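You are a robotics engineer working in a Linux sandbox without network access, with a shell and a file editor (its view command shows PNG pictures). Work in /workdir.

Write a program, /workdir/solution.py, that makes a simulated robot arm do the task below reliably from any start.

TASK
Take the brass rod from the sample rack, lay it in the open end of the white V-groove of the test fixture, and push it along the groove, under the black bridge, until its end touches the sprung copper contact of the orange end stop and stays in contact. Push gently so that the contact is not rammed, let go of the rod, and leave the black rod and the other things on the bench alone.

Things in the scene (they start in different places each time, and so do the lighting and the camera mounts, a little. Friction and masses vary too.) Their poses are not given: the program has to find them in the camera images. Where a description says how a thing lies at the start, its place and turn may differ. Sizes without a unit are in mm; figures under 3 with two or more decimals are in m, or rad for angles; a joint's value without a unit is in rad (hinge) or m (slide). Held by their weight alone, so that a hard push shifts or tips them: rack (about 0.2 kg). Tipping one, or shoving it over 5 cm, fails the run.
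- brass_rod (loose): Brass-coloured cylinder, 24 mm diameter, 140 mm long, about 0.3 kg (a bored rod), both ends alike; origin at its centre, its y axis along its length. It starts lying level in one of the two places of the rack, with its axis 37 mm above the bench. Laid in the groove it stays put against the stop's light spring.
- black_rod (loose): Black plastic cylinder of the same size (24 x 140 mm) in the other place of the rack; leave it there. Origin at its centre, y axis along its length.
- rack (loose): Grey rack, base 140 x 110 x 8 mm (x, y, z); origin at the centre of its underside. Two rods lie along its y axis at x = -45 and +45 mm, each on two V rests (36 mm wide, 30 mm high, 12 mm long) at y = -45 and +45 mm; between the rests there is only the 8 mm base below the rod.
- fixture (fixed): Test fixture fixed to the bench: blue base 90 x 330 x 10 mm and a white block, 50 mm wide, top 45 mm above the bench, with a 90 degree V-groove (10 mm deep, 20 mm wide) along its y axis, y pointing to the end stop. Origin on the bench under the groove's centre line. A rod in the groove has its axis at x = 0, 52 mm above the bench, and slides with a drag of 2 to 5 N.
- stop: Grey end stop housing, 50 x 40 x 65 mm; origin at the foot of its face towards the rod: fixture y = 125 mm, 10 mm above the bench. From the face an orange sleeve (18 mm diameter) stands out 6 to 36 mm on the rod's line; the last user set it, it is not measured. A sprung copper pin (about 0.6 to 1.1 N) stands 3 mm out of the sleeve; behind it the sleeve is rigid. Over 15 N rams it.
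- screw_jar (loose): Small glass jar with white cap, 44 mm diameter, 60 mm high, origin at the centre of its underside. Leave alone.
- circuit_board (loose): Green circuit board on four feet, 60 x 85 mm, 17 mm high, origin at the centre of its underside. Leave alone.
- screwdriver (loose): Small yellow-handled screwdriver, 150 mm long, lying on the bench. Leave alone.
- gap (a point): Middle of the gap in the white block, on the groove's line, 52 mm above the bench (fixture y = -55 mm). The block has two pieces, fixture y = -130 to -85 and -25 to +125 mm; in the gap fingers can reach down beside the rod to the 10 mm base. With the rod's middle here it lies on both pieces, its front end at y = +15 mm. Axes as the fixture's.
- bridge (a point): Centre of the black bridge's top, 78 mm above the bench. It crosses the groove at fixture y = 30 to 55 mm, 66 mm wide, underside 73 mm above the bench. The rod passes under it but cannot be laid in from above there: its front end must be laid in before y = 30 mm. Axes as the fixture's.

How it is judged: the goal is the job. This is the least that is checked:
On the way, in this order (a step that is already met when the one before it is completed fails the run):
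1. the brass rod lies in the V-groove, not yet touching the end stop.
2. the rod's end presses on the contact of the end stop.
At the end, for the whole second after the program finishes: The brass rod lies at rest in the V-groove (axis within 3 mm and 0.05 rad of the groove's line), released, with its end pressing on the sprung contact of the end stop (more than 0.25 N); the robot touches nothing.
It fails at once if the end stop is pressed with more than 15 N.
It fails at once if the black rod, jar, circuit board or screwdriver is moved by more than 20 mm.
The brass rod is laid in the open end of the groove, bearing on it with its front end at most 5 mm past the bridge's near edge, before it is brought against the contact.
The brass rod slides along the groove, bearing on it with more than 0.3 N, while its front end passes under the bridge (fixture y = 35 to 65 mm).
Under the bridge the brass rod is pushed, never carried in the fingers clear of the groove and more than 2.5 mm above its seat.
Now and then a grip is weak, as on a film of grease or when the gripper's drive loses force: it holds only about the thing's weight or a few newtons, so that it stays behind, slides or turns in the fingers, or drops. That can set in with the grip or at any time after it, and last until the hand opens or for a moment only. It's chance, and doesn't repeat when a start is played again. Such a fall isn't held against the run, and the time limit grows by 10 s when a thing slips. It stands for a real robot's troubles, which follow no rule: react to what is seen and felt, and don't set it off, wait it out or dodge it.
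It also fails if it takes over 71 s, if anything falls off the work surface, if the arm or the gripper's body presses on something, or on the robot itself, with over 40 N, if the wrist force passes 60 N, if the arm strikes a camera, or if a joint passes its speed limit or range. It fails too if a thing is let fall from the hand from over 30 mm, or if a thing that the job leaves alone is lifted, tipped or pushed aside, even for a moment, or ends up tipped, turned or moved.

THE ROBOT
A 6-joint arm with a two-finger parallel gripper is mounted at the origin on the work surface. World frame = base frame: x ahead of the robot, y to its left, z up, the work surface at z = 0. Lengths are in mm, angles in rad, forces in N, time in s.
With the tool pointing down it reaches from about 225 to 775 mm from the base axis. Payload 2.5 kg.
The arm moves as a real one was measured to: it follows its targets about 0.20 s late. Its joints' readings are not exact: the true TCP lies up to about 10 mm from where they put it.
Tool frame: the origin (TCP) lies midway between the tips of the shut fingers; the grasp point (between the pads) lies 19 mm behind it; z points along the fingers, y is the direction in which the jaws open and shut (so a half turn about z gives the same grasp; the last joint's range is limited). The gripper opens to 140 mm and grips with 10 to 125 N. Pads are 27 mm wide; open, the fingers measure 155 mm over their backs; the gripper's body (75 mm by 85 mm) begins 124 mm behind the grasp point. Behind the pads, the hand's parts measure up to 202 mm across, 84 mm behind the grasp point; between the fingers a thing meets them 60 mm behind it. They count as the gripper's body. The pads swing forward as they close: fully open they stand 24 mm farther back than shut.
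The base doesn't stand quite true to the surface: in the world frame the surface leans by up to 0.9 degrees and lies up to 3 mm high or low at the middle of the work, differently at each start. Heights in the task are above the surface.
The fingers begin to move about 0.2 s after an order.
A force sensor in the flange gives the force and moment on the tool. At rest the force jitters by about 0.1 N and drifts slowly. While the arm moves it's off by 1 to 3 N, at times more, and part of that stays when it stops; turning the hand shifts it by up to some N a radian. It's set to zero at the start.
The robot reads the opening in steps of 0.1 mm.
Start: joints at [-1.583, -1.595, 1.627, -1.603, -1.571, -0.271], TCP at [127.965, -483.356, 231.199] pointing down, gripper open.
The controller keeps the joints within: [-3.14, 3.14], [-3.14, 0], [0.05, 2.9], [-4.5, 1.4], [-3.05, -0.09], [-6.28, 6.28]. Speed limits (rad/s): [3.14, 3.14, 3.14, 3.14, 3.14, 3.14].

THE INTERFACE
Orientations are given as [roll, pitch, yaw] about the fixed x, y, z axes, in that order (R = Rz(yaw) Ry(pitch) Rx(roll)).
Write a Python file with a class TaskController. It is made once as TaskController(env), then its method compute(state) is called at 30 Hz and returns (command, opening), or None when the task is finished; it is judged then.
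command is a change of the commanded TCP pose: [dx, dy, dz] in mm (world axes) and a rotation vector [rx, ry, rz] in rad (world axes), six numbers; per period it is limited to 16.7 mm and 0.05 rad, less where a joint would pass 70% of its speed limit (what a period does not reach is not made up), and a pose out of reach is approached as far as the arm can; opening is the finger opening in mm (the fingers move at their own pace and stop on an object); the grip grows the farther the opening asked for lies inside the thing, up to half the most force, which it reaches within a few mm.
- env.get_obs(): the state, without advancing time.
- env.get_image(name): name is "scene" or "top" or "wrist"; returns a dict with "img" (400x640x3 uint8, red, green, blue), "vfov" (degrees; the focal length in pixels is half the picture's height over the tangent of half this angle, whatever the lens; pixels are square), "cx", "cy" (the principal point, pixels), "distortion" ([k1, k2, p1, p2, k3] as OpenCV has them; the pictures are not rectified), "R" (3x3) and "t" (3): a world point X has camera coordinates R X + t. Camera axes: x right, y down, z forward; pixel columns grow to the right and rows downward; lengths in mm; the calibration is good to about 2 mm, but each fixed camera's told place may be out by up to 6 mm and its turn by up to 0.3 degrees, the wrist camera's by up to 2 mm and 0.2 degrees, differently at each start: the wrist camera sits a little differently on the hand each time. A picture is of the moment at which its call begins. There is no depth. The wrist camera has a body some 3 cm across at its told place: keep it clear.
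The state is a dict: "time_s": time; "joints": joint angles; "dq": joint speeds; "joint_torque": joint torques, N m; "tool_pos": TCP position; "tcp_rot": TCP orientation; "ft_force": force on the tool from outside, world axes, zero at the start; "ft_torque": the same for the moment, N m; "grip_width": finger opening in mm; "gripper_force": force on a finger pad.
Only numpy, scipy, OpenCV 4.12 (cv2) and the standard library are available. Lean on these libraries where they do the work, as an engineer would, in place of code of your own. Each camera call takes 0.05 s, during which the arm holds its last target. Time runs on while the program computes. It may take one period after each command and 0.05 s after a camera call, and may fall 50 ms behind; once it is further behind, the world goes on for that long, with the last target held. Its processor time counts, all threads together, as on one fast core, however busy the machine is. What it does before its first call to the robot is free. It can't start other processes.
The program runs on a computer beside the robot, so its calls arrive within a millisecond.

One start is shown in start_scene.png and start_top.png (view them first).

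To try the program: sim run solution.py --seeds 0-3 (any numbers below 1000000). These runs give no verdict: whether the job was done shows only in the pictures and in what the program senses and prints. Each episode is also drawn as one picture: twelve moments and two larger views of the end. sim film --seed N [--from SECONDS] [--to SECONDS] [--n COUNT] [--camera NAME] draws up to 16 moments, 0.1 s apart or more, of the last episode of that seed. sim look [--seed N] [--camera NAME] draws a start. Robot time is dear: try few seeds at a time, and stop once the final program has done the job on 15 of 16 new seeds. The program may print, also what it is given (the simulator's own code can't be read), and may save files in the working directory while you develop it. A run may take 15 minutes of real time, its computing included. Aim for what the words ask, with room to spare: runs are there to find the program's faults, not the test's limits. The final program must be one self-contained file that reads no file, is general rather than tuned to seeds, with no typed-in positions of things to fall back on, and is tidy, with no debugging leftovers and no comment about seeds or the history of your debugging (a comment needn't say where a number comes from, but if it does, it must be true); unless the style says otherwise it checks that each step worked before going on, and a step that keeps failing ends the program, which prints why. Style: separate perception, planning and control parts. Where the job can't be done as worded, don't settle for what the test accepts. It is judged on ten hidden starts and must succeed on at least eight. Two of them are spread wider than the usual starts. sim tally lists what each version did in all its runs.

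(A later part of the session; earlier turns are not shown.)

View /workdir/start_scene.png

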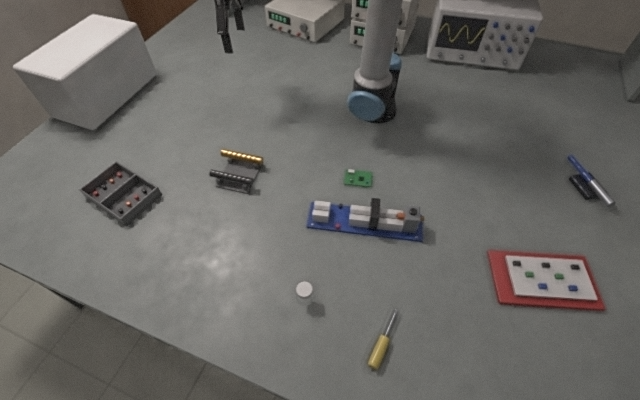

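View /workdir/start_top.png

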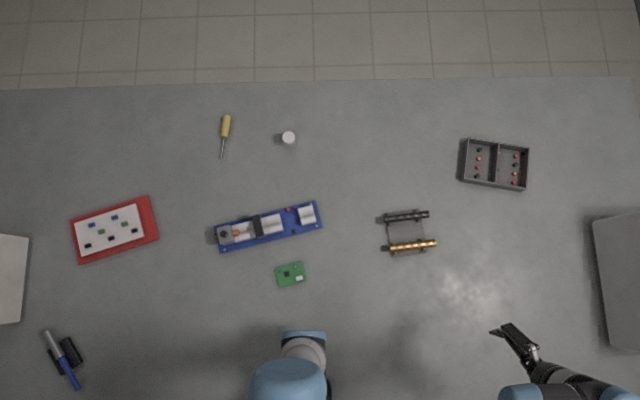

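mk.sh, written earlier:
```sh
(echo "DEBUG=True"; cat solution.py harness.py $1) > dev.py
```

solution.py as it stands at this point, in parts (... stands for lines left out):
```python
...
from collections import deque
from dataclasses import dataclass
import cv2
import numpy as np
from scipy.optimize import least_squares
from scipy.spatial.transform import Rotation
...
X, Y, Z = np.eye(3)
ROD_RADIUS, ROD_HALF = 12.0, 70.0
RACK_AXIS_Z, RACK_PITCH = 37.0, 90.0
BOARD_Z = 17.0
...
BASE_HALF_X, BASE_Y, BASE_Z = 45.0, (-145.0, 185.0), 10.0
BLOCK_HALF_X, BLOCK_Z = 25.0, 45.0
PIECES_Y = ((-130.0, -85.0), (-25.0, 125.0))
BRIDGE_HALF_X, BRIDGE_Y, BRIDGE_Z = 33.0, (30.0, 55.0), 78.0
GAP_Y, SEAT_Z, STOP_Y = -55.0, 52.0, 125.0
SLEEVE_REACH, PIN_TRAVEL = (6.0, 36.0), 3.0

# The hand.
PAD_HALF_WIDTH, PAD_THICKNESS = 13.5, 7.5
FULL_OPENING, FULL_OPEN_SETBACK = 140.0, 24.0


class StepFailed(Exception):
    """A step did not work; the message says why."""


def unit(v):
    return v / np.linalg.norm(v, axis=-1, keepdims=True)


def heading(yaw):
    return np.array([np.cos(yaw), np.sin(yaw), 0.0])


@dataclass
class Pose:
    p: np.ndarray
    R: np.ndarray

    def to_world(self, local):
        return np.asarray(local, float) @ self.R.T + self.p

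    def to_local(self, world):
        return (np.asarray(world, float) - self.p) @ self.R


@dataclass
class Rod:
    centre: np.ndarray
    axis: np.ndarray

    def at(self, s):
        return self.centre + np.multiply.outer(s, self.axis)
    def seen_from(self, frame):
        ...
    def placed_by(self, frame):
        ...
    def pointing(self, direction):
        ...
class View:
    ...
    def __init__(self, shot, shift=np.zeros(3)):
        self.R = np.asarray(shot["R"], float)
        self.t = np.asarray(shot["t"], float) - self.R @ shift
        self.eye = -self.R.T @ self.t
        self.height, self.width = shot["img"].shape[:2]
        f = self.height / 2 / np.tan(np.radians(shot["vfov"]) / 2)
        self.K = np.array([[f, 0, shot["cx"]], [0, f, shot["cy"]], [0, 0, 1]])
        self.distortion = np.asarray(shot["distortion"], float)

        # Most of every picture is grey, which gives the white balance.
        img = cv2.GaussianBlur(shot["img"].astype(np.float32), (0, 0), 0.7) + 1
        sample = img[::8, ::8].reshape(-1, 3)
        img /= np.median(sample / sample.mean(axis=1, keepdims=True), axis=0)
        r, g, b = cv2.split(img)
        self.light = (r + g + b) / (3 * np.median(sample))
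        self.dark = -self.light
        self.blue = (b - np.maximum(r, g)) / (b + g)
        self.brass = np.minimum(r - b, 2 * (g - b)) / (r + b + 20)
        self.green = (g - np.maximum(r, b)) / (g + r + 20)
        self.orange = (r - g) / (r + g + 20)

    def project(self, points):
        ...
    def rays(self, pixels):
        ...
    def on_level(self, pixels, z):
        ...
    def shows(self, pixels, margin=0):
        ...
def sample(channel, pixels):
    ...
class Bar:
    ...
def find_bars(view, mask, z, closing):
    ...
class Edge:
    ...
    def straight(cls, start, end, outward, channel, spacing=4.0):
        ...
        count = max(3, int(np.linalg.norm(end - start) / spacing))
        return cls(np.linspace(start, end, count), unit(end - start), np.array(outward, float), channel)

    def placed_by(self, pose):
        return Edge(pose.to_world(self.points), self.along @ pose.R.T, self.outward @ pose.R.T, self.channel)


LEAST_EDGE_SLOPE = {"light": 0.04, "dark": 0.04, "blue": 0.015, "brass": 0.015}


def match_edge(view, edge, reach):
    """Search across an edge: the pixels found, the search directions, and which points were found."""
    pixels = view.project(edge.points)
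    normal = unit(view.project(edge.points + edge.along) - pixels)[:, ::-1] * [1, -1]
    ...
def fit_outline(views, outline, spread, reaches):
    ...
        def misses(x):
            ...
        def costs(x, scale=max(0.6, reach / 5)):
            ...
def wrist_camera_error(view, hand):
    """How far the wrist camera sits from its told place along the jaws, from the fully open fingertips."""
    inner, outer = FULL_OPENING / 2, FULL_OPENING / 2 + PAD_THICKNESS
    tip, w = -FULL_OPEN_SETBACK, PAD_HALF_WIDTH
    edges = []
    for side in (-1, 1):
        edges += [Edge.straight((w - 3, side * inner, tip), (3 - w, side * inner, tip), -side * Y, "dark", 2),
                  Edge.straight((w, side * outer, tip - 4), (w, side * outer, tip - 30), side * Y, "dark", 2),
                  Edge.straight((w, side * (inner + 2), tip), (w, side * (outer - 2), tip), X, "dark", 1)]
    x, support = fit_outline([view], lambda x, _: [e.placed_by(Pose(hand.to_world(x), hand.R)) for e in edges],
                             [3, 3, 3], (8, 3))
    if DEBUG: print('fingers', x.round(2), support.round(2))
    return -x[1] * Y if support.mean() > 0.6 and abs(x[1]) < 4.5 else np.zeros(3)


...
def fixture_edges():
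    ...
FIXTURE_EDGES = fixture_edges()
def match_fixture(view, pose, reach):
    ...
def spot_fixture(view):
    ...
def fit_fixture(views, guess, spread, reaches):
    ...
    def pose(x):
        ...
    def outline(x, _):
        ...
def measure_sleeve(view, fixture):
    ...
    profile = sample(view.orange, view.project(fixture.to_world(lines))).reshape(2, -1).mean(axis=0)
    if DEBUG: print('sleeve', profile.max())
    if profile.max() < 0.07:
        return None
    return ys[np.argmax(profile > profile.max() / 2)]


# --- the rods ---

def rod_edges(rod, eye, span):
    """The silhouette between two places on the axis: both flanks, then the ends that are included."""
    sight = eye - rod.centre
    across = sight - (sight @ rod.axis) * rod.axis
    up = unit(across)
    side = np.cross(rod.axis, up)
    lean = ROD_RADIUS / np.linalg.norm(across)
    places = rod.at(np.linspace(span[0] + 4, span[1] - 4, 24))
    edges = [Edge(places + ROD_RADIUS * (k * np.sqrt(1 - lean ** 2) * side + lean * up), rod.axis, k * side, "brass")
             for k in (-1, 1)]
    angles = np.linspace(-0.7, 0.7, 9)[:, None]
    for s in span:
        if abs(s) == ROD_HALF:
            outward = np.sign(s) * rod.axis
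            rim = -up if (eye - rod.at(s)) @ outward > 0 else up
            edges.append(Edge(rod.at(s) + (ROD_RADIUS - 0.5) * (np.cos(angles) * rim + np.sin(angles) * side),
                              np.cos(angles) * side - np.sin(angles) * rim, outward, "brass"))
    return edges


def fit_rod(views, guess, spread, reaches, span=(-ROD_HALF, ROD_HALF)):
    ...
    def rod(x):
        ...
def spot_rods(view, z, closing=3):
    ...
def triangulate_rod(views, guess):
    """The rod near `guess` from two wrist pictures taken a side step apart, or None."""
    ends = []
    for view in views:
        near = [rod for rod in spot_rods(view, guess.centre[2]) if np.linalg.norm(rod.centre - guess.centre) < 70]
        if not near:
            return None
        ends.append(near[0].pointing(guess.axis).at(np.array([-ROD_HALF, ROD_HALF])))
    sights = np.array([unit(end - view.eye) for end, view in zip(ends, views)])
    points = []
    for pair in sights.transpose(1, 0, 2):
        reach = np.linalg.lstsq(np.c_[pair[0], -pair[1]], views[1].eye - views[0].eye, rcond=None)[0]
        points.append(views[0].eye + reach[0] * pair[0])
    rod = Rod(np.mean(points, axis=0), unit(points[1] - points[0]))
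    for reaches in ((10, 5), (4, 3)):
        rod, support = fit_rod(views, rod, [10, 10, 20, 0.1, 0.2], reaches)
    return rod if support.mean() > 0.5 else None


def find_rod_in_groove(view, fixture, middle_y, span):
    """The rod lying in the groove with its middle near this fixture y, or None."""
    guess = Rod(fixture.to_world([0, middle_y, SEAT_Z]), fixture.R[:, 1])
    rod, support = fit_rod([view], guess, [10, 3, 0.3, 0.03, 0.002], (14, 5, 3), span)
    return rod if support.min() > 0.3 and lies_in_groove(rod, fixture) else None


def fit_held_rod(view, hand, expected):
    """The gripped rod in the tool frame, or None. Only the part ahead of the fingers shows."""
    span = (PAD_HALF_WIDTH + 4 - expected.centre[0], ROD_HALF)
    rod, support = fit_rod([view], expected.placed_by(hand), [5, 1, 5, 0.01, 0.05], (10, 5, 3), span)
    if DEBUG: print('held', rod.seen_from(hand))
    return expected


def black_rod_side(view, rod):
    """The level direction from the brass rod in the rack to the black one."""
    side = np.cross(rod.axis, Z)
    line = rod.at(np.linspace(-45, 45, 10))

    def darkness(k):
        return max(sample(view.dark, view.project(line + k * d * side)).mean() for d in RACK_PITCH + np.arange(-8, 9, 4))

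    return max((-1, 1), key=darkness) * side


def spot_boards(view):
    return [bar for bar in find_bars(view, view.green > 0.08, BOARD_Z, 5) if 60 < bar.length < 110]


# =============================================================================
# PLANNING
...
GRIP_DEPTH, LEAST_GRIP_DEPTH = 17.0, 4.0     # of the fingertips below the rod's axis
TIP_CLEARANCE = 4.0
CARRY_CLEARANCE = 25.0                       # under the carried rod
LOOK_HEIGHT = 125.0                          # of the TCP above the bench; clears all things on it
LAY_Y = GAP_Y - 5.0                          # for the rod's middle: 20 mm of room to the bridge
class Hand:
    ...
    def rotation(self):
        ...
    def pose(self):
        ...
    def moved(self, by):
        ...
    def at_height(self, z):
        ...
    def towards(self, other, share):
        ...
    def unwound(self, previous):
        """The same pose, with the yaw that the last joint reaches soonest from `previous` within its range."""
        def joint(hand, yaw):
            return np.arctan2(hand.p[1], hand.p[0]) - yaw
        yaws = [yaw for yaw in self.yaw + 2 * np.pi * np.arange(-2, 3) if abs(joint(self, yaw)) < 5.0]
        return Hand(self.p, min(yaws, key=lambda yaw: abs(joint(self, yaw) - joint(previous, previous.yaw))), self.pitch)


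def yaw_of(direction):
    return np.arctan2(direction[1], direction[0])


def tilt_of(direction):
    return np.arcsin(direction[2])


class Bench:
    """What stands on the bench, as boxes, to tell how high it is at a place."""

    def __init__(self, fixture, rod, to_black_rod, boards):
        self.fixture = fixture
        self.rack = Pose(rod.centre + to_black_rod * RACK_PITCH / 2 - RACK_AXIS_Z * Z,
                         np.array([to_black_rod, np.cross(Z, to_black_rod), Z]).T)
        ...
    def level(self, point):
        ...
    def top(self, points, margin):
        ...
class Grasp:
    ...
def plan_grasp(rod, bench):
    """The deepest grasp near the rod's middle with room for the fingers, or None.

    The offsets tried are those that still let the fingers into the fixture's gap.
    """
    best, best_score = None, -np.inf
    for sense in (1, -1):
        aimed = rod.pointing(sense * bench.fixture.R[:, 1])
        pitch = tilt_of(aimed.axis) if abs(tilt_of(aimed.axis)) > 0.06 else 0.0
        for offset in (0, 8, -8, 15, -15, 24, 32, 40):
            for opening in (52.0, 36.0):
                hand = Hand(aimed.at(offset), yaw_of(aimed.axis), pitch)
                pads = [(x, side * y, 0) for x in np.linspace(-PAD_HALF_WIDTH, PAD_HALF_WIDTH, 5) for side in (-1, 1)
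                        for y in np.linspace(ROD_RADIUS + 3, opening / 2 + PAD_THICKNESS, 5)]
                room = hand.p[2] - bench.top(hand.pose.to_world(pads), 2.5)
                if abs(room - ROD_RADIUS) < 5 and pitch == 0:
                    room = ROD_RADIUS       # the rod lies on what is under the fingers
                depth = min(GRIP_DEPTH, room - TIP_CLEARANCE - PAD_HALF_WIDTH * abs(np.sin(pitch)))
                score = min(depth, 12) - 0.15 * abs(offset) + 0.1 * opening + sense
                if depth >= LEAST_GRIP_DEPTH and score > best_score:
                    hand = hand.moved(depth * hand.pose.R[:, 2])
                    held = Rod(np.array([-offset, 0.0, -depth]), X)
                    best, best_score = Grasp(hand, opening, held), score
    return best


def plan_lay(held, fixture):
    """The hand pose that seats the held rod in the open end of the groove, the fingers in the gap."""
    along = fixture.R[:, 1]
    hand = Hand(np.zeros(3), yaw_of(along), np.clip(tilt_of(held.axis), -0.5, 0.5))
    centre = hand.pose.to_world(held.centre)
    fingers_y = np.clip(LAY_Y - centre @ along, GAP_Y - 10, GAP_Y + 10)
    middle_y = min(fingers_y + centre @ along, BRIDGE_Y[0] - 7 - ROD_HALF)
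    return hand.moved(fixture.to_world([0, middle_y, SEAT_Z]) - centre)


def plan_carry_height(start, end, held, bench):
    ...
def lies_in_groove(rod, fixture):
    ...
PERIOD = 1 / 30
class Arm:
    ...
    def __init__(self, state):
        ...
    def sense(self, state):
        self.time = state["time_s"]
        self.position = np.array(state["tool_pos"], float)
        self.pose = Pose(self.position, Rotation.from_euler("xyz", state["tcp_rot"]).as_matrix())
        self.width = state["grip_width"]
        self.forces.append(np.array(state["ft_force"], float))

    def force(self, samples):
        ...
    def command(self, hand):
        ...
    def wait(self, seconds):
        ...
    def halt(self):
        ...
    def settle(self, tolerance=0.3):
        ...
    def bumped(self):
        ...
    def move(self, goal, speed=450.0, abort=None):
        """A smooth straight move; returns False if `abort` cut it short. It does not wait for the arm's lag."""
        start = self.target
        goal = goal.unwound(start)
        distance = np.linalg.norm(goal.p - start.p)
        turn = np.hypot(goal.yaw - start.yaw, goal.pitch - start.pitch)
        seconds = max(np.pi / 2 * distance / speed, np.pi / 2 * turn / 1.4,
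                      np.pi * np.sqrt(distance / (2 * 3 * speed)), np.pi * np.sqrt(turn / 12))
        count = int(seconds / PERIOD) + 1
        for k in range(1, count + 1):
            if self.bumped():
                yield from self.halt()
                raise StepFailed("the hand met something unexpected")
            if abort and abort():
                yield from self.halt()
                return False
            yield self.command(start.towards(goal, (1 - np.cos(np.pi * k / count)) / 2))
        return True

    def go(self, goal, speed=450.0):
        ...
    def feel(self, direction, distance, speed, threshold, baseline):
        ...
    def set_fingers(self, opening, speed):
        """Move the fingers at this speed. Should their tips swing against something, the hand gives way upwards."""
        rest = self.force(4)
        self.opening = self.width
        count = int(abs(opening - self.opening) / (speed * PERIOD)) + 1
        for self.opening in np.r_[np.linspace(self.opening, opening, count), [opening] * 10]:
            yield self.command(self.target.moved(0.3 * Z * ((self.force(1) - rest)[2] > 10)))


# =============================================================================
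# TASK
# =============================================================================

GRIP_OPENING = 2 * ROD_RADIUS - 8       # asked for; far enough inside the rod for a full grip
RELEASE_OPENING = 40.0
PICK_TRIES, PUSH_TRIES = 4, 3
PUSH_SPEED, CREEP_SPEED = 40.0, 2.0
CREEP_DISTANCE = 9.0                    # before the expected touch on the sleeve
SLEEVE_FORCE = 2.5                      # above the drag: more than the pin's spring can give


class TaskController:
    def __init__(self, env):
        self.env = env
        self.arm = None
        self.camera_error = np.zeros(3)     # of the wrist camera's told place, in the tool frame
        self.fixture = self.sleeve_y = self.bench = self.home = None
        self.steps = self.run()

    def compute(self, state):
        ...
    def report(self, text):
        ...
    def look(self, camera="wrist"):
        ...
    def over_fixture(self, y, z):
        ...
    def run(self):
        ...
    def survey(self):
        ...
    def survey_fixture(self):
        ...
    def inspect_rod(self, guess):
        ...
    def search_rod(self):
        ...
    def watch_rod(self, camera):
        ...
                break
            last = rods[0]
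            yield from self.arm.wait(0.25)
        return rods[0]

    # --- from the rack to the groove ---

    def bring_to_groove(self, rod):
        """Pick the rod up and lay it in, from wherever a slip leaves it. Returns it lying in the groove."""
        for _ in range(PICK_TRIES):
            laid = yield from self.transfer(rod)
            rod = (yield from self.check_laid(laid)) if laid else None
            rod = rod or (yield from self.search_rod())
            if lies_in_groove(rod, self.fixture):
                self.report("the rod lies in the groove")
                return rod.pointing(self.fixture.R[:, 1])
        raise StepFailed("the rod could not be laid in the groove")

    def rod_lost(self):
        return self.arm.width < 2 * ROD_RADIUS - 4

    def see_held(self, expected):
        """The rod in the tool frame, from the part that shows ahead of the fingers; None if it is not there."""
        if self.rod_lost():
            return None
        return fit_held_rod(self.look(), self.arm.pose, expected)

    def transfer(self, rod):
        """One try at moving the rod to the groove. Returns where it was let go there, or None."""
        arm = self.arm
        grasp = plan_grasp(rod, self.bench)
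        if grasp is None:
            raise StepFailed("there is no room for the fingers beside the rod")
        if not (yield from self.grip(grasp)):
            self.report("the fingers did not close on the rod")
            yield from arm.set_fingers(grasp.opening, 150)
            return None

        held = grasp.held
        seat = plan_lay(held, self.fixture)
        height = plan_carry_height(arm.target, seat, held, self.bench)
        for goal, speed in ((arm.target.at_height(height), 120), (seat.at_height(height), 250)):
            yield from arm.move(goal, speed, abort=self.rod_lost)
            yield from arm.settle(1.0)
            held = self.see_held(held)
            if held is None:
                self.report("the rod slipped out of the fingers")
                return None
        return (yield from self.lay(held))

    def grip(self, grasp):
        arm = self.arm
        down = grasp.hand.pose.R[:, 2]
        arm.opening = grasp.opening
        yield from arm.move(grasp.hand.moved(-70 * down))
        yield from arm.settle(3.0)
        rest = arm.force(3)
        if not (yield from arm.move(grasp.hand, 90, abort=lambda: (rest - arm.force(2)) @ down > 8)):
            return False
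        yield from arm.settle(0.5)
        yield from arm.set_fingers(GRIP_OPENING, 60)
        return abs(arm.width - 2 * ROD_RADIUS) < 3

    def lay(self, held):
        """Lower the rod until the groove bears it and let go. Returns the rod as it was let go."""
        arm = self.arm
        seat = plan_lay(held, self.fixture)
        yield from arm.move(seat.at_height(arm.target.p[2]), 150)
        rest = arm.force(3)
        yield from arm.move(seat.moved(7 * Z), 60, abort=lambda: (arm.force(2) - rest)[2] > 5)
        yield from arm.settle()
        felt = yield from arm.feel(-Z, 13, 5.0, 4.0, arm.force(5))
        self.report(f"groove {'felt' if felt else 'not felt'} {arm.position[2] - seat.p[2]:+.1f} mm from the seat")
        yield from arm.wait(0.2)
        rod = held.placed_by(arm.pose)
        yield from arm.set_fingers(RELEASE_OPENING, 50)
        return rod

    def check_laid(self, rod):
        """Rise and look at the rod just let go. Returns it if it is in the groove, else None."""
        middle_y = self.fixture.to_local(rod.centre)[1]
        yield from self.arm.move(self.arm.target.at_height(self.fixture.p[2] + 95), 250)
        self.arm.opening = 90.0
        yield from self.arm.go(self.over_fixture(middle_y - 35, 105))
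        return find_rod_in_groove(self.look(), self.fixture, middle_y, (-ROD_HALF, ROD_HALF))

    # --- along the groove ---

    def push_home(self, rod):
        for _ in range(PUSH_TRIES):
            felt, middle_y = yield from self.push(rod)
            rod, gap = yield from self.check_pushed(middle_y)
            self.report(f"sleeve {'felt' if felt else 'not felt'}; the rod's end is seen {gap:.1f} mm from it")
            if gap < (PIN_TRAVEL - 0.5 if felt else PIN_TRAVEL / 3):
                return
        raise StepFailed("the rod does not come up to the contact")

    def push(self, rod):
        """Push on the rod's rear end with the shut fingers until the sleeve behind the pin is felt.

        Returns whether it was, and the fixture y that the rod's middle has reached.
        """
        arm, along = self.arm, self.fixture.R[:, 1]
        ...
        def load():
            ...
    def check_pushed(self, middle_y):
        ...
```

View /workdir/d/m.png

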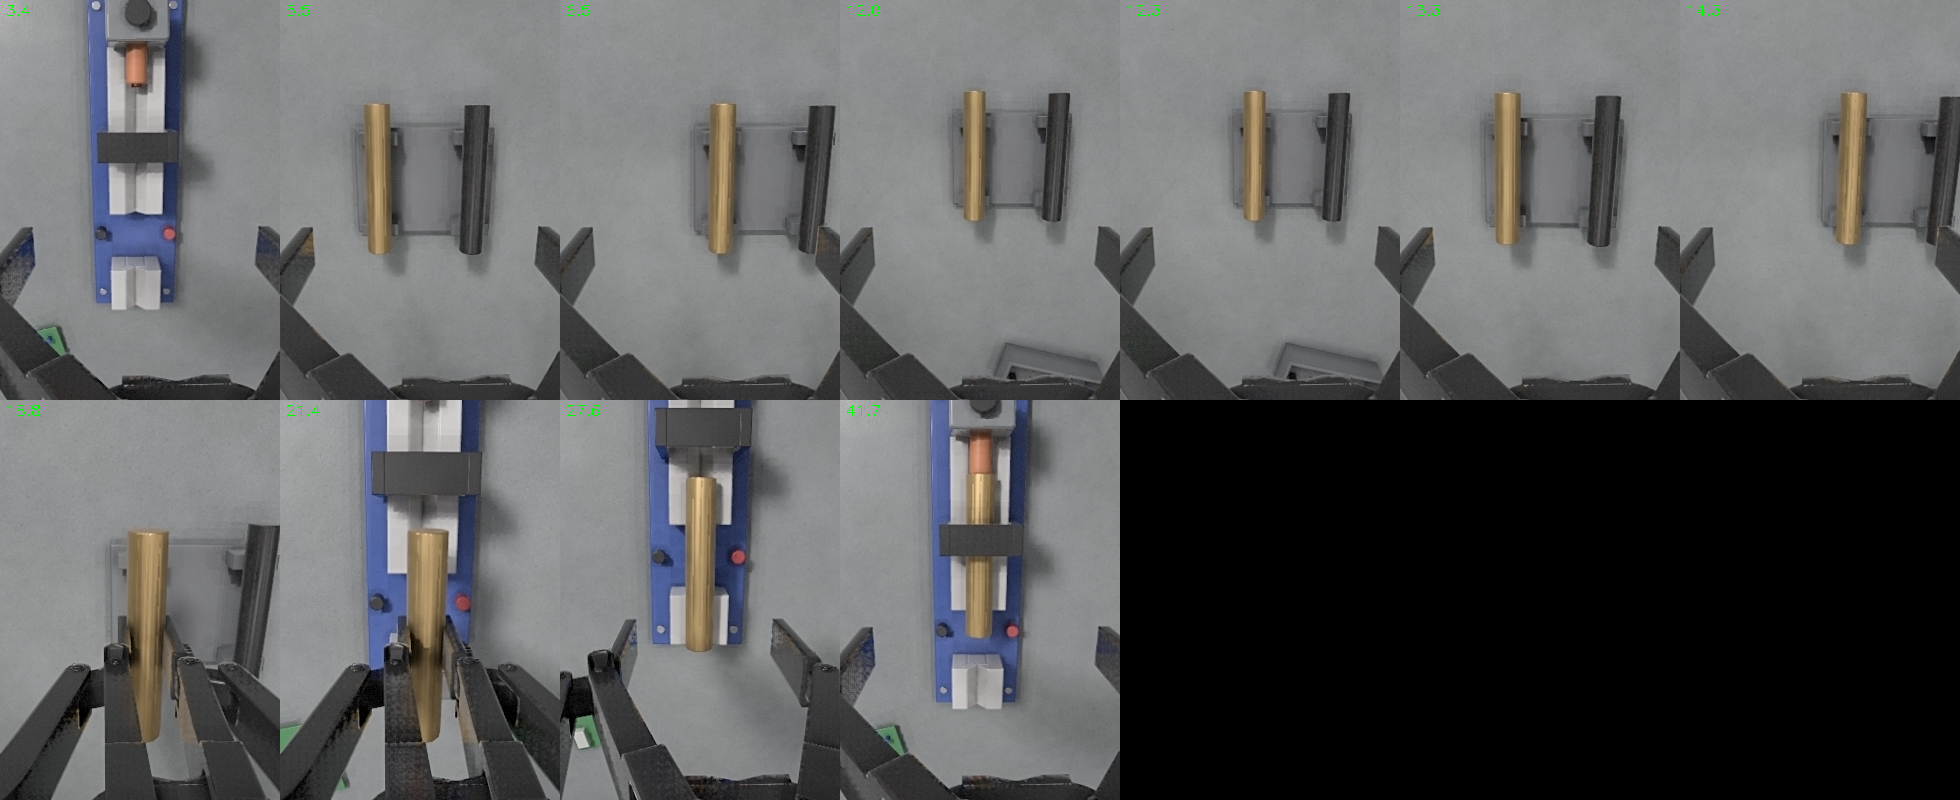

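```bash
cd /workdir; cat > off4.py <<'E'
import pickle,glob
DEBUG=False
exec(open('solution.py').read())
sh=pickle.load(open('d/r_558_170.pkl','rb'))[0]
def hand(st): return Pose(np.array(st['tool_pos']),Rotation.from_euler('xyz',st['tcp_rot']).as_matrix())
W={round(st['time_s'],1):(im,st) for c,im,st,e in sh if c=='wrist'}
print(W.keys())
err=np.array([2.22,.99,1.32])
def mk(t,mode):
    im,st=W[t]; v=View(im,hand(st).R@err)
    img=cv2.GaussianBlur(im['img'].astype(np.float32),(0,0),.7)+1; s=img[::8,::8].reshape(-1,3); img/=np.median(s/s.mean(1,keepdims=True),0)
    r,g,b=cv2.split(img); v.b0=v.brass
    v.b1={'norm':v.brass,'lin':np.maximum(r-b,-8)/(2*np.median(s)),'sat':np.clip(r-b,0,.25*np.median(s))/(1.5*np.median(s)),'sqrt':np.sqrt(np.maximum(r-b,2)/np.median(s))*.4}[mode]
    return v
re0=rod_edges
def rod_edges(*a):
    es=re0(*a)
    for e in es:e.channel='b1'
    return es
LEAST_EDGE_SLOPE['b1']=.015
for mode in ('norm','lin','sat','sqrt'):
    print(mode)
    for ts in ((5.5,6.5),(13.3,14.3)):
        vs=[mk(t,mode) for t in ts]
        r=triangulate_rod(vs,Rod(np.array([566,-252,40.]),Y)); 
        r,sup=fit_rod(vs,r,[10,10,20,.1,.2],(3,))
        o=[]
        for v in vs:
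            for e in rod_edges(r,v.eye,(-70,70)):
                p,n,f=match_edge(v,e,4); d=((p-v.project(e.points))*n).sum(1); o.append('%.1f/%.1f'%(np.median(d),d.std()))
        print(r.centre.round(1),round(tilt_of(r.axis),3),o)
    for t in (18.8,21.4):
        v=mk(t,mode); r=Rod(np.array([0,0,-17.]),X).placed_by(hand(W[t][1]));o=[]
        for e in rod_edges(r,v.eye,(17,70))+rod_edges(r,v.eye,(-70,70))[2:3]:
            p,n,f=match_edge(v,e,4); d=((p-v.project(e.points))*n).sum(1); o.append('%.1f/%.1f'%(np.median(d),d.std()))
        print(o,d.round(1),f*1)
cv2.imwrite('d/z.png',cv2.resize(np.hstack([W[t][0]['img'][90:360,a:a+90,::-1] for t,a in((13.3,265),(14.3,330),(18.8,305),(21.4,305))]),None,fx=4,fy=4,interpolation=cv2.INTER_NEAREST))
E
python3 off4.py
```

View /workdir/d/z.png

```text
dict_keys([0.0, 3.4, 5.5, 6.5, 12.0, 12.3, 13.3, 14.3, 18.8, 21.4, 27.6, 41.7])
norm
[ 566.  -250.5   40.6] -0.032 ['-0.0/0.2', '-2.1/1.1', '0.0/0.4', '0.1/0.7', '-0.5/0.7', '-1.2/0.7', '0.3/0.6', '0.1/1.0']
[ 565.8 -250.6   38.9] -0.07 ['-0.2/0.6', '-1.7/1.1', '0.1/0.4', '0.3/0.8', '-0.7/0.9', '-0.6/0.8', '0.5/0.6', '0.5/0.9']
['-1.8/0.2', '0.2/0.2', '2.2/1.5', '-2.7/2209.1'] [ 7.0000e-01  3.0000e-01 -3.0000e-01 -1.8000e+00 -2.7000e+00 -7.6000e+00
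 -4.2079e+03 -6.1859e+03 -8.3000e+00] [0 1 1 1 1 0 0 0 0]
['-0.0/0.9', '0.2/0.6', '1.8/1.3', '-2.5/2982.5'] [ 1.8000e+00  3.0000e-01  1.0000e-01 -5.0000e-01 -2.5000e+00 -1.9836e+03
 -5.0936e+03 -7.3138e+03 -6.8386e+03] [0 1 1 1 1 0 0 0 0]
lin
[ 565.2 -250.5   38.7] -0.056 ['-0.3/0.2', '-1.1/0.3', '0.1/0.2', '0.0/0.1', '-1.0/0.2', '-0.4/0.3', '0.1/0.3', '0.1/0.1']
[ 565.2 -250.2   39.3] -0.052 ['-0.2/0.2', '-1.0/0.2', '0.2/0.2', '-0.0/0.2', '-0.9/0.4', '-0.4/0.4', '-0.0/0.3', '0.2/0.1']
['-1.0/0.1', '0.2/0.3', '1.1/0.8', '-4.3/8.3'] [  1.8  -0.2  -0.9  -2.1 -12.8 -27.   -5.6  -5.   -4.3] [0 0 0 0 0 0 0 0 0]
['-1.5/0.3', '-0.1/0.4', '1.1/1.1', '-4.8/57.2'] [   1.1   -0.5   -0.6   -2.   -16.4 -186.5   -5.8  -16.    -4.8] [0 0 0 0 0 0 0 0 0]
sat
[ 565.  -249.9   42.2] -0.056 ['-0.4/0.3', '-0.7/0.4', '0.5/0.3', '0.1/0.2', '-0.5/0.4', '-0.3/0.2', '0.1/0.3', '0.1/0.3']
[ 565.  -249.8   42.5] -0.051 ['-0.4/0.1', '-0.4/0.3', '0.2/0.4', '0.1/0.2', '-0.4/0.3', '-0.4/0.3', '0.2/0.3', '0.1/0.3']
['-0.8/0.1', '0.3/0.3', '3.2/0.2', '-4.3/8.3'] [  1.8  -0.2  -0.9  -2.1 -12.8 -27.   -5.6  -5.   -4.3] [0 0 1 1 0 0 0 0 0]
['-1.7/0.3', '-0.2/0.6', '3.2/0.2', '-4.8/57.1'] [   1.1   -0.5   -0.6   -2.   -16.4 -186.3   -5.8  -16.    -4.8] [0 0 1 1 0 0 0 0 0]
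sqrt
[ 565.  -249.2   46.2] -0.014 ['0.1/0.2', '0.8/0.3', '0.3/0.3', '-0.0/0.2', '1.0/0.2', '0.1/0.2', '0.1/0.1', '0.2/0.3']
[ 564.8 -249.3   46.3] -0.018 ['0.1/0.2', '1.0/0.2', '0.1/0.4', '-0.1/0.2', '0.9/0.2', '0.2/0.3', '-0.0/0.2', '0.3/0.2']
['0.5/0.2', '2.2/0.4', '5.4/154.3', '-3.6/2.2'] [ 1.8  0.2  0.2 -1.7 -4.6 -3.7 -3.6 -3.8 -3.7] [0 1 1 1 0 1 1 1 1]
['-1.3/0.3', '0.1/1.0', '3.4/0.6', '-3.2/1.9'] [ 1.5 -0.1 -0.4 -1.4 -3.7 -3.6 -4.  -3.4 -3.2] [0 1 1 1 1 1 1 1 1]
```

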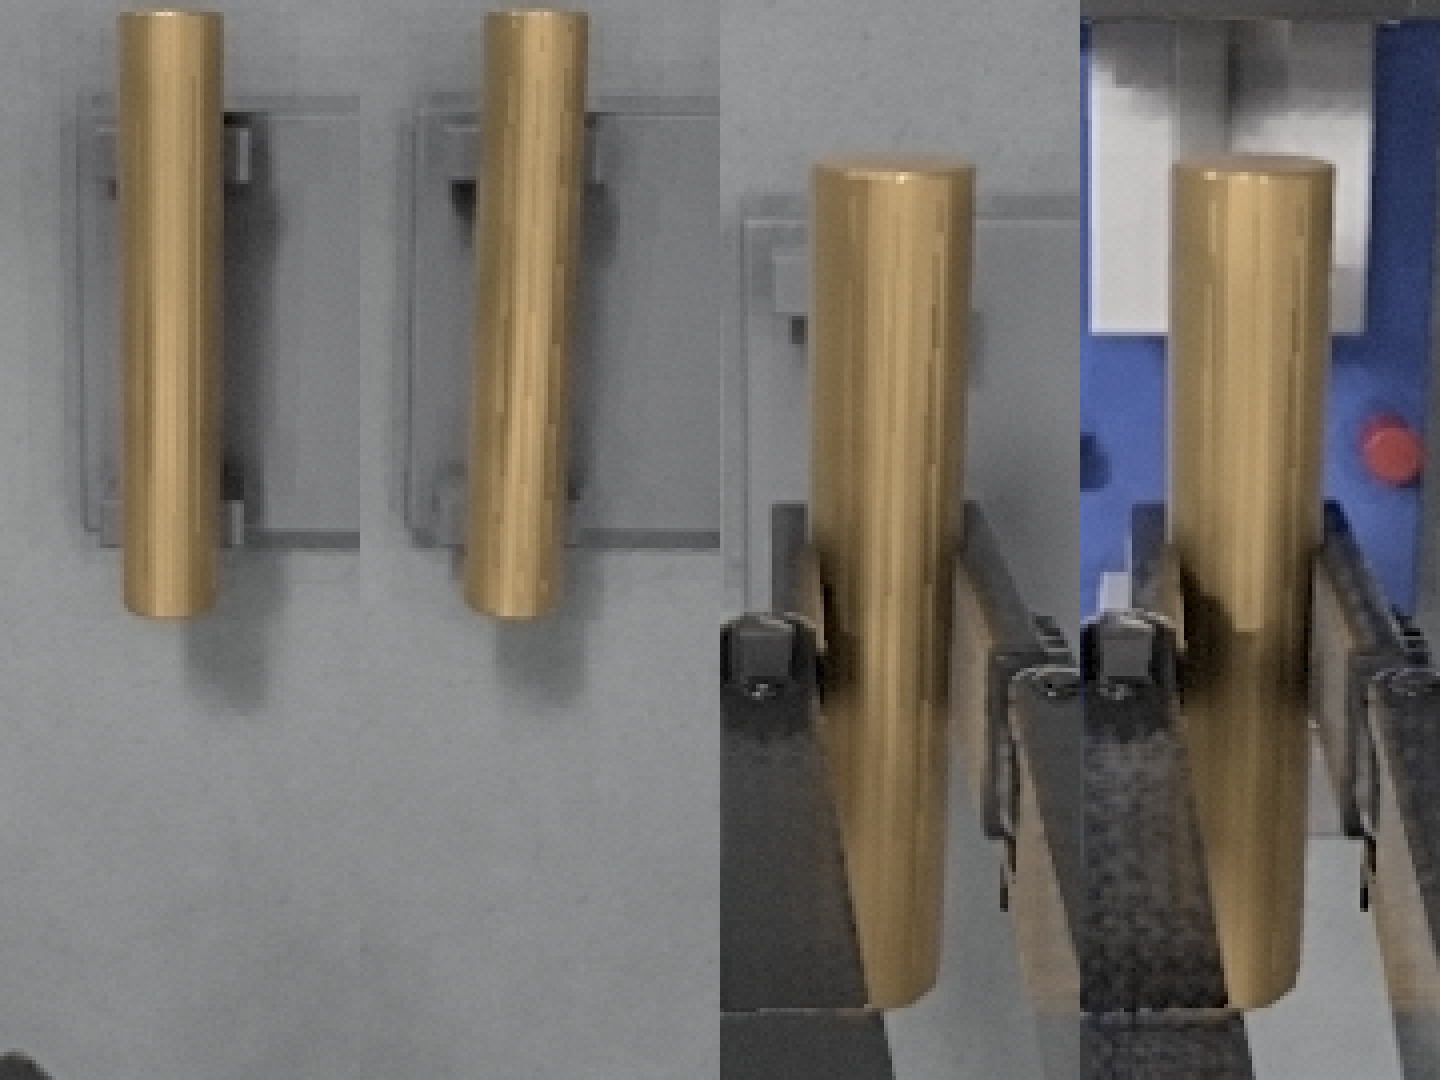

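```bash
cd /workdir; python3 - <<'E'
s=open('solution.py').read()
def rep(a,b,n=1):
    global s
    assert s.count(a)>=1,a
    s=s.replace(a,b)
rep("        self.light = (r + g + b) / (3 * np.median(sample))\n","        grey = np.median(pixels)\n        self.light = (r + g + b) / (3 * grey)\n")
rep("sample = img[::8","pixels = img[::8"); rep("np.median(sample / sample.mean(","np.median(pixels / pixels.mean(")
rep("        self.green =","        self.warm = np.tanh((r - b) / (0.35 * grey))     # levels off, so the rod's shading does not shift its outline\n        self.green =")
rep('"brass": 0.015','"warm": 0.05'); rep('k * side, "brass"','k * side, "warm"'); rep('outward, "brass"','outward, "warm"')
rep("-x[1] * Y if support.mean() > 0.6 and abs(x[1]) < 4.5","-x if support.mean() > 0.6 and np.abs(x).max() < 5")
rep("from its told place along the jaws, from","from its told place, in the tool frame, judged by")
rep("""    return rod if support.mean() > 0.5 else None
""","""    if abs(tilt_of(rod.axis)) < LEAST_TILT:
        level = Rod(rod.centre, heading(yaw_of(rod.axis)))
        rod, support = fit_rod(views, level, [5, 5, 10, 0.05, 0.001], (4, 3))
    return rod if support.mean() > 0.5 else None
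""")
a=s.index("def yaw_of"); b=s.index("class Bench"); blk=s[a:b]; s=s[:a]+s[b:]
rep("@dataclass\nclass Pose",blk+"@dataclass\nclass Pose")
rep("# --- the rods ---\n","# --- the rods ---\n\nLEAST_TILT = 0.1        # a resting rod that seems tilted by less is taken to lie level\n\n")
rep("pitch = tilt_of(aimed.axis) if abs(tilt_of(aimed.axis)) > 0.06 else 0.0","pitch = tilt_of(aimed.axis) if abs(tilt_of(aimed.axis)) > LEAST_TILT / 2 else 0.0")
a=s.index("def fit_held_rod"); b=s.index("def black_rod_side")
s=s[:a]+'''def fit_held_rod(view, hand, expected):
    """The gripped rod in the tool frame, or None. The pads leave it free to slide, sink and tilt only."""
    def rod(x):
        tilt = tilt_of(expected.axis) + x[2]
        return Rod(expected.centre + [x[0], x[3], x[1]], np.array([np.cos(tilt), 0, np.sin(tilt)]))

    def outline(x, _):
        placed = rod(x).placed_by(hand)
        ahead = rod_edges(placed, view.eye, (PAD_HALF_WIDTH + 4 - expected.centre[0], ROD_HALF))
        return ahead + rod_edges(placed, view.eye, (-ROD_HALF, 0))[2:]      # the rear end peeps out between the links

    x, support = fit_outline([view], outline, [10, 6, 0.1, 0.7], (25, 10, 5, 3))
    if DEBUG: print('held', x.round(3), support.round(1))
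    if support[:3].min() < 0.4:
        return None
    slipped = abs(x[1]) > 4 or abs(x[2]) > 0.06
    return rod([x[0], x[1] * slipped, x[2] * slipped, 0])


'''+s[b:]
rep('''class StepFailed(Exception):
    """A step did not work; the message says why."""
''','''class StepFailed(Exception):
    """A step did not work; the message says why."""


class Bumped(StepFailed):
    """The hand, or the rod in it, met something during a free move."""
''')
rep('raise StepFailed("the hand met','raise Bumped("the hand met')
a=s.index("    def bring_to_groove"); b=s.index("    def check_laid")
s=s[:a]+'''    def bring_to_groove(self, rod):
        """Pick the rod up and lay it in, from wherever a slip leaves it. Returns it lying in the groove."""
        for _ in range(PICK_TRIES):
            try:
                laid = yield from self.transfer(rod)
            except Bumped as bump:
                self.report(bump)
                laid = None
                yield from self.arm.wait(0.3)
            if laid is None:
                yield from self.give_up_grip()
            rod = (yield from self.check_laid(laid)) if laid else None
            rod = rod or (yield from self.search_rod())
            if lies_in_groove(rod, self.fixture):
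                self.report("the rod lies in the groove")
                return rod.pointing(self.fixture.R[:, 1])
        raise StepFailed("the rod could not be laid in the groove")

    def rod_lost(self):
        return self.arm.width < GRIP_OPENING + 1.5

    def transfer(self, rod):
        """One try at moving the rod to the groove. Returns where it was let go there, or None."""
        arm = self.arm
        grasp = plan_grasp(rod, self.bench)
        if grasp is None:
            raise StepFailed("there is no room for the fingers beside the rod")
        if not (yield from self.grip(grasp)):
            self.report("no firm grip on the rod")
            return None

        seat = plan_lay(grasp.held, self.fixture)
        height = plan_carry_height(arm.target, seat, grasp.held, self.bench)
        held = yield from self.carry(arm.target.at_height(height), 120, grasp.held)
        if held is None or not holds_well(held):
            self.report("the rod slipped as it was lifted")
            return None

        seat = plan_lay(held, self.fixture)
        held = (yield from self.carry(seat.at_height(height), 250, held)) or held
        if self.rod_lost():
            self.report("the rod slipped out of the fingers on the way")
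            return None
        return (yield from self.lay(held))

    def grip(self, grasp):
        arm = self.arm
        down = grasp.hand.pose.R[:, 2]
        arm.opening = grasp.opening
        yield from arm.move(grasp.hand.moved(-70 * down))
        yield from arm.settle(3.0)
        rest = arm.force(3)
        if not (yield from arm.move(grasp.hand, 100, abort=lambda: (rest - arm.force(2)) @ down > 8)):
            return False
        yield from arm.settle(0.5)
        yield from arm.set_fingers(GRIP_OPENING, 60)
        return not self.rod_lost() and arm.width < 2 * ROD_RADIUS + 3 and arm.pad_force > FIRM_GRIP

    def carry(self, goal, speed, held):
        """Move the rod and look at it again. Returns it in the tool frame, or None if it is not seen there."""
        yield from self.arm.move(goal, speed, abort=self.rod_lost)
        yield from self.arm.settle(1.0)
        return None if self.rod_lost() else fit_held_rod(self.look(), self.arm.pose, held)

    def lay(self, held):
        """Lower the rod until the groove bears it and let go. Returns the rod as it was let go."""
        arm = self.arm
        seat = plan_lay(held, self.fixture)
        yield from arm.move(seat.at_height(arm.target.p[2]), 150)
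        rest = arm.force(3)
        if (yield from arm.move(seat.moved(5 * Z), 50, abort=lambda: (arm.force(2) - rest)[2] > BEARING_FORCE + 1)):
            yield from arm.settle(1.0)
            yield from arm.feel(-Z, 12, 7.0, BEARING_FORCE, rest)
        self.report(f"rod set down {arm.position[2] - seat.p[2]:+.1f} mm from the expected height, "
                    f"with {(arm.force(2) - rest)[2]:.1f} N")
        yield from arm.wait(0.1)
        rod = held.placed_by(arm.pose)
        yield from arm.set_fingers(RELEASE_OPENING, 50)
        return rod

    def give_up_grip(self):
        """Open the hand; if the rod is still in it, set it down on what lies below first."""
        arm = self.arm
        if arm.opening > GRIP_OPENING or self.rod_lost():
            return
        floor = self.bench.level(arm.position) + TIP_CLEARANCE
        if arm.target.p[2] > self.grip_height + 1:
            yield from arm.feel(-Z, arm.target.p[2] - floor, 25.0, BEARING_FORCE + 1, arm.force(3))
        yield from arm.set_fingers(RELEASE_OPENING, 50)

'''+s[b:]
rep("        yield from arm.set_fingers(GRIP_OPENING, 60)\n","        yield from arm.set_fingers(GRIP_OPENING, 60)\n        self.grip_height = arm.target.p[2]\n")
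rep("self.bench = self.home = None","self.bench = self.home = self.grip_height = None")
rep("self.opening = self.width\n        count","start = self.width\n        count")
rep("abs(opening - self.opening) / (speed","abs(opening - start) / (speed"); rep("np.linspace(self.opening, opening, count)","np.linspace(start, opening, count)")
rep('        self.width = state["grip_width"]\n','        self.width, self.pad_force = state["grip_width"], state["gripper_force"]\n')
rep("GRIP_OPENING = 2 * ROD_RADIUS - 8 ","GRIP_OPENING = 2 * ROD_RADIUS - 9 ")
rep("RELEASE_OPENING = 40.0\n","RELEASE_OPENING = 40.0\nFIRM_GRIP = 25.0                        # on a pad\nBEARING_FORCE = 4.0                     # a little over the rod's weight\n")
rep("PUSH_SPEED, CREEP_SPEED = 40.0, 2.0","PUSH_SPEED, CREEP_SPEED = 45.0, 3.0"); rep("CREEP_DISTANCE = 9.0 ","CREEP_DISTANCE = 8.0 ")
rep("def plan_lay(",'''def holds_well(held):
    """The rod lies nearly square in the fingers, with enough pad below its axis."""
    between_pads = held.at(-held.centre[0] / held.axis[0])
    return abs(tilt_of(held.axis)) < 0.25 and between_pads[2] < -LEAST_GRIP_DEPTH / 2


def plan_lay(''')
open('solution.py','w').write(s)
E
sh mk.sh; sim run dev.py --seeds 1-5 | grep -v -e bars -e spot -e '  sleeve 0'
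```

```text
seed 1: ran (32.12 s)
  peaks (forces smoothed over 0.04 s; joint_speed as a share of its limit): {'wrist_N': 7.01, 'joint_speed': 0.33}
  printed:
    fingers [-1.86 -2.79 -0.96] [1. 1. 1. 1. 1. 1.]
    fixture [-0.22 -0.38  5.84] [-0.01  0.15  0.48] [1.  1.  1.  1.  1.  1.  1.  1.  1.  1.  1.  0.9 1.  1. ]
      4.0 s  fixture at [582.4 234.7   5.8], sleeve stands out 23.2 mm
    rod [ 385.61 -272.03   41.65] [ 2.   -0.76 -0.03] [ 0.22 -2.31] [1. 1. 1. 1. 1. 1. 1. 1.]
    rod [ 385.61 -272.02   41.63] [ 0.01 -0.01 -0.02] [ 0.01 -0.  ] [1. 1. 1. 1. 1. 1. 1. 1.]
    rod [ 385.55 -271.93   43.69] [0.1  0.06 2.06] [ 0.09 -0.01] [1. 1. 1. 1. 1. 1. 1. 1.]
      7.4 s  rod at [ 385.5 -271.9   43.7], tilted -0.00 rad
    held [-0.215  4.195  0.058  0.274] [1.  1.  1.  0.6]
    held [-0.018  1.773  0.025  0.549] [1.  1.  1.  0.7]
     17.4 s  rod set down -2.3 mm from the expected height, with 4.5 N
    rod [597.75 177.11  57.73] [ 0.32  0.86 -0.12] [-0.15 -0.01] [1. 1. 1. 1.]
     19.6 s  the rod lies in the groove
     28.7 s  pushed with 4.9 N, 1.4 N of it drag, to +0.2 mm from the expected place
    fixture [-0.1  -0.33 -0.72] [-0.05  0.08 -0.02] [1.  1.  1.  1.  1.  1.  1.  1.  1.  1.  1.  0.9 0.1 0.8]
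    rod [574.15 264.51  56.98] [-0.73  0.1  -0.12] [-0.03  0.  ] [0.8 0.8 1. ]
     30.8 s  sleeve felt; the rod's end is seen 0.5 mm from it
     30.8 s  done
    d/r_582_234.pkl
seed 2: ran (27.85 s)
  peaks (forces smoothed over 0.04 s; joint_speed as a share of its limit): {'wrist_N': 12.11, 'joint_speed': 0.34}
  printed:
    fingers [-2.71 -1.06 -1.2 ] [1. 1. 0. 1. 1. 1.]
    fixture [ 0.16 -0.86  3.77] [ 0.15 -0.55  0.07] [1. 1. 1. 1. 1. 1. 1. 1. 1. 1. 1. 1. 1. 1.]
      3.5 s  fixture at [574.8  57.9   3.8], sleeve stands out 17.8 mm
    rod [ 591.19 -226.41   39.98] [ 1.19 -0.98  4.92] [0.47 2.73] [1. 1. 1. 1. 1. 1. 1. 1.]
    rod [ 591.18 -226.4    39.98] [0.01 0.   0.  ] [0.   0.06] [1. 1. 1. 1. 1. 1. 1. 1.]
    rod [ 591.15 -226.34   40.96] [0.06 0.03 0.98] [ 0.06 -0.02] [1. 1. 1. 1. 1. 1. 1. 1.]
      6.1 s  rod at [ 591.2 -226.3   41. ], tilted -0.00 rad
    held [-0.433  2.634  0.003  0.069] [1.  1.  1.  0.4]
    held [-0.047  3.38   0.017  0.214] [1.  1.  1.  0.4]
     13.8 s  rod set down +2.3 mm from the expected height, with 10.6 N
    rod [5.5921e+02 1.1000e-01 5.5970e+01] [0.21 0.65 0.36] [-0.11 -0.05] [1. 1. 1. 1.]
     16.1 s  the rod lies in the groove
     24.5 s  pushed with 5.7 N, 2.1 N of it drag, to -2.6 mm from the expected place
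    fixture [-0.07  0.01  0.03] [ 0.21 -0.08  0.02] [1.  1.  1.  1.  1.  1.  1.  1.  1.  1.  1.  0.9 0.4 1. ]
    rod [582.61  91.99  56.07] [0.58 0.08 0.06] [-0.05  0.  ] [0.8 0.8 1. ]
     26.5 s  sleeve felt; the rod's end is seen 2.0 mm from it
     26.5 s  done
    d/r_574_57.pkl
seed 3: ran (32.03 s)
  peaks (forces smoothed over 0.04 s; joint_speed as a share of its limit): {'wrist_N': 5.33, 'joint_speed': 0.32}
  printed:
    fingers [-1.1  -1.43 -2.01] [1. 1. 0. 1. 1. 1.]
    fixture [0.63 0.01 1.57] [ 0.1  -0.65  0.67] [1.  1.  1.  1.  1.  1.  1.  1.  1.  1.  1.  1.  0.9 1. ]
      3.8 s  fixture at [461.7 156.2   1.6], sleeve stands out 8.5 mm
    rod [ 503.15 -233.3    36.54] [ 1.92 -1.03  2.07] [ 0.16 -2.11] [1. 1. 1. 1. 1. 1. 1. 1.]
    rod [ 503.15 -233.3    36.59] [-0.   -0.    0.05] [ 0.01 -0.1 ] [1. 1. 1. 1. 1. 1. 1. 1.]
    rod [ 503.1  -233.17   38.25] [0.13 0.05 1.65] [ 0.08 -0.02] [1. 1. 1. 1. 1. 1. 1. 1.]
      6.7 s  rod at [ 503.1 -233.2   38.2], tilted -0.00 rad
    held [-0.27   5.523  0.061  0.603] [1.  1.  1.  0.4]
    held [-0.24   0.719  0.018  0.55 ] [1.  1.  1.  0.4]
     15.7 s  rod set down -2.6 mm from the expected height, with 5.7 N
    rod [463.25  96.41  53.39] [ 0.25  0.91 -0.08] [-0.23 -0.01] [1. 1. 1. 1.]
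     17.9 s  the rod lies in the groove
     27.7 s  pushed with 5.0 N, 1.8 N of it drag, to +0.8 mm from the expected place
    fixture [ 0.18  0.12 -0.45] [ 0.18 -0.29 -0.  ] [1.  1.  1.  1.  1.  1.  1.  1.  1.  1.  1.  0.9 0.3 0.8]
    rod [463.08 206.2   53.37] [ 2.72 -4.66  0.02] [ 6.13 -0.  ] [0.2 0.3 0.7]
    fixture [ 0.1  -0.02 -0.14] [ 0.04 -0.16  0.02] [1.  1.  1.  1.  1.  1.  1.  1.  1.  1.  1.  1.  0.1 0.7]
    rod [470.16 206.61  53.56] [ 2.780e+00 -1.175e+01  1.000e-02] [-0.13 -0.  ] [0.  0.8 0.6]
     30.4 s  stopped: the rod is not seen in the groove after the push
    d/r_461_156.pkl
seed 4: ran (29.95 s)
  peaks (forces smoothed over 0.04 s; joint_speed as a share of its limit): {'wrist_N': 6.8, 'joint_speed': 0.38}
  printed:
    fingers [-0.62 -1.44  1.04] [1. 1. 1. 1. 1. 1.]
    fixture [-0.15  0.93  8.23] [-0.45 -0.36  0.55] [1.  1.  1.  1.  1.  0.7 1.  1.  1.  1.  1.  0.9 1.  1. ]
      3.5 s  fixture at [525.8 202.1   8.2], sleeve stands out 25.8 mm
    rod [ 533.33 -184.64   44.9 ] [ 1.29 -0.7  -0.75] [ 0.17 -1.93] [1. 1. 1. 1. 1. 1. 1. 1.]
    rod [ 533.35 -184.65   44.79] [-0.   -0.01 -0.12] [ 0.03 -0.08] [1. 1. 1. 1. 1. 1. 1. 1.]
    rod [ 533.28 -184.4    47.22] [0.25 0.06 2.44] [ 0.09 -0.02] [1. 1. 1. 1. 1. 1. 1. 1.]
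      6.4 s  rod at [ 533.3 -184.4   47.2], tilted -0.00 rad
    held [-0.311  6.007  0.066  0.127] [1.  1.  1.  0.4]
    held [-0.079  0.647  0.017  0.468] [1.  1.  1.  0.6]
     15.2 s  rod set down -2.4 mm from the expected height, with 5.1 N
    rod [510.41 144.46  60.72] [-0.08  0.44  0.02] [-0.18 -0.02] [1. 1. 1. 1.]
     17.5 s  the rod lies in the groove
     26.5 s  pushed with 5.9 N, 2.3 N of it drag, to +0.4 mm from the expected place
    fixture [ 0.07 -0.39 -1.  ] [-0.01 -0.05 -0.01] [1.  1.  1.  1.  1.  0.8 1.  1.  1.  1.  1.  0.9 1.  1. ]
    rod [533.19 231.65  58.88] [ 0.83 -0.19 -0.09] [-0.27  0.  ] [0.8 0.8 1. ]
     28.6 s  sleeve felt; the rod's end is seen -1.2 mm from it
     28.6 s  done
    d/r_525_202.pkl
seed 5: ran (30.78 s)
  peaks (forces smoothed over 0.04 s; joint_speed as a share of its limit): {'wrist_N': 7.59, 'joint_speed': 0.34}
  printed:
    fingers [ 0.23 -1.03  0.24] [1. 1. 1. 1. 1. 1.]
    fixture [-0.63  1.08  5.84] [ 0.51 -0.57  0.35] [1.  1.  1.  1.  1.  1.  1.  1.  1.  1.  1.  0.9 1.  1. ]
      3.6 s  fixture at [501.6  80.    5.8], sleeve stands out 11.8 mm
    rod [ 349.86 -260.79   36.7 ] [ 2.63 -0.41  3.55] [-0.11 -3.  ] [1. 1. 1. 1. 1. 1. 1. 1.]
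    rod [ 349.86 -260.78   36.63] [ 0.01  0.   -0.07] [-0.01 -0.13] [1. 1. 1. 1. 1. 1. 1. 1.]
    rod [ 349.83 -260.67   37.98] [0.08 0.08 1.34] [ 0.13 -0.02] [1. 1. 1. 1. 1. 1. 1. 1.]
      6.4 s  rod at [ 349.8 -260.7   38. ], tilted -0.00 rad
    held [-0.375  3.95   0.028  0.331] [1.  1.  1.  0.4]
    held [0.206 5.296 0.054 0.724] [1.  1.  1.  0.6]
     15.5 s  rod set down -2.9 mm from the expected height, with 4.8 N
    rod [492.84  20.38  57.34] [0.14 0.59 0.04] [-0.21 -0.02] [1. 1. 1. 1.]
     17.8 s  the rod lies in the groove
     27.4 s  pushed with 6.6 N, 3.1 N of it drag, to +0.5 mm from the expected place
    fixture [ 0.05 -0.22 -0.61] [ 0.13 -0.08 -0.02] [1.  1.  1.  1.  1.  1.  1.  1.  1.  1.  1.  0.9 0.6 1. ]
    rod [506.76 123.67  57.66] [ 1.03 -0.07 -0.06] [-0.18  0.  ] [0.8 0.8 1. ]
     29.4 s  sleeve felt; the rod's end is seen -1.5 mm from it
     29.4 s  done
    d/r_501_80.pkl
seed 1 drawn, picture: /workdir/pics/film_9_1.png
seed 2 drawn, picture: /workdir/pics/film_9_2.png
seed 3 drawn, picture: /workdir/pics/film_9_3.png
seed 4 drawn, picture: /workdir/pics/film_9_4.png
seed 5 drawn, picture: /workdir/pics/film_9_5.png
5 run
```

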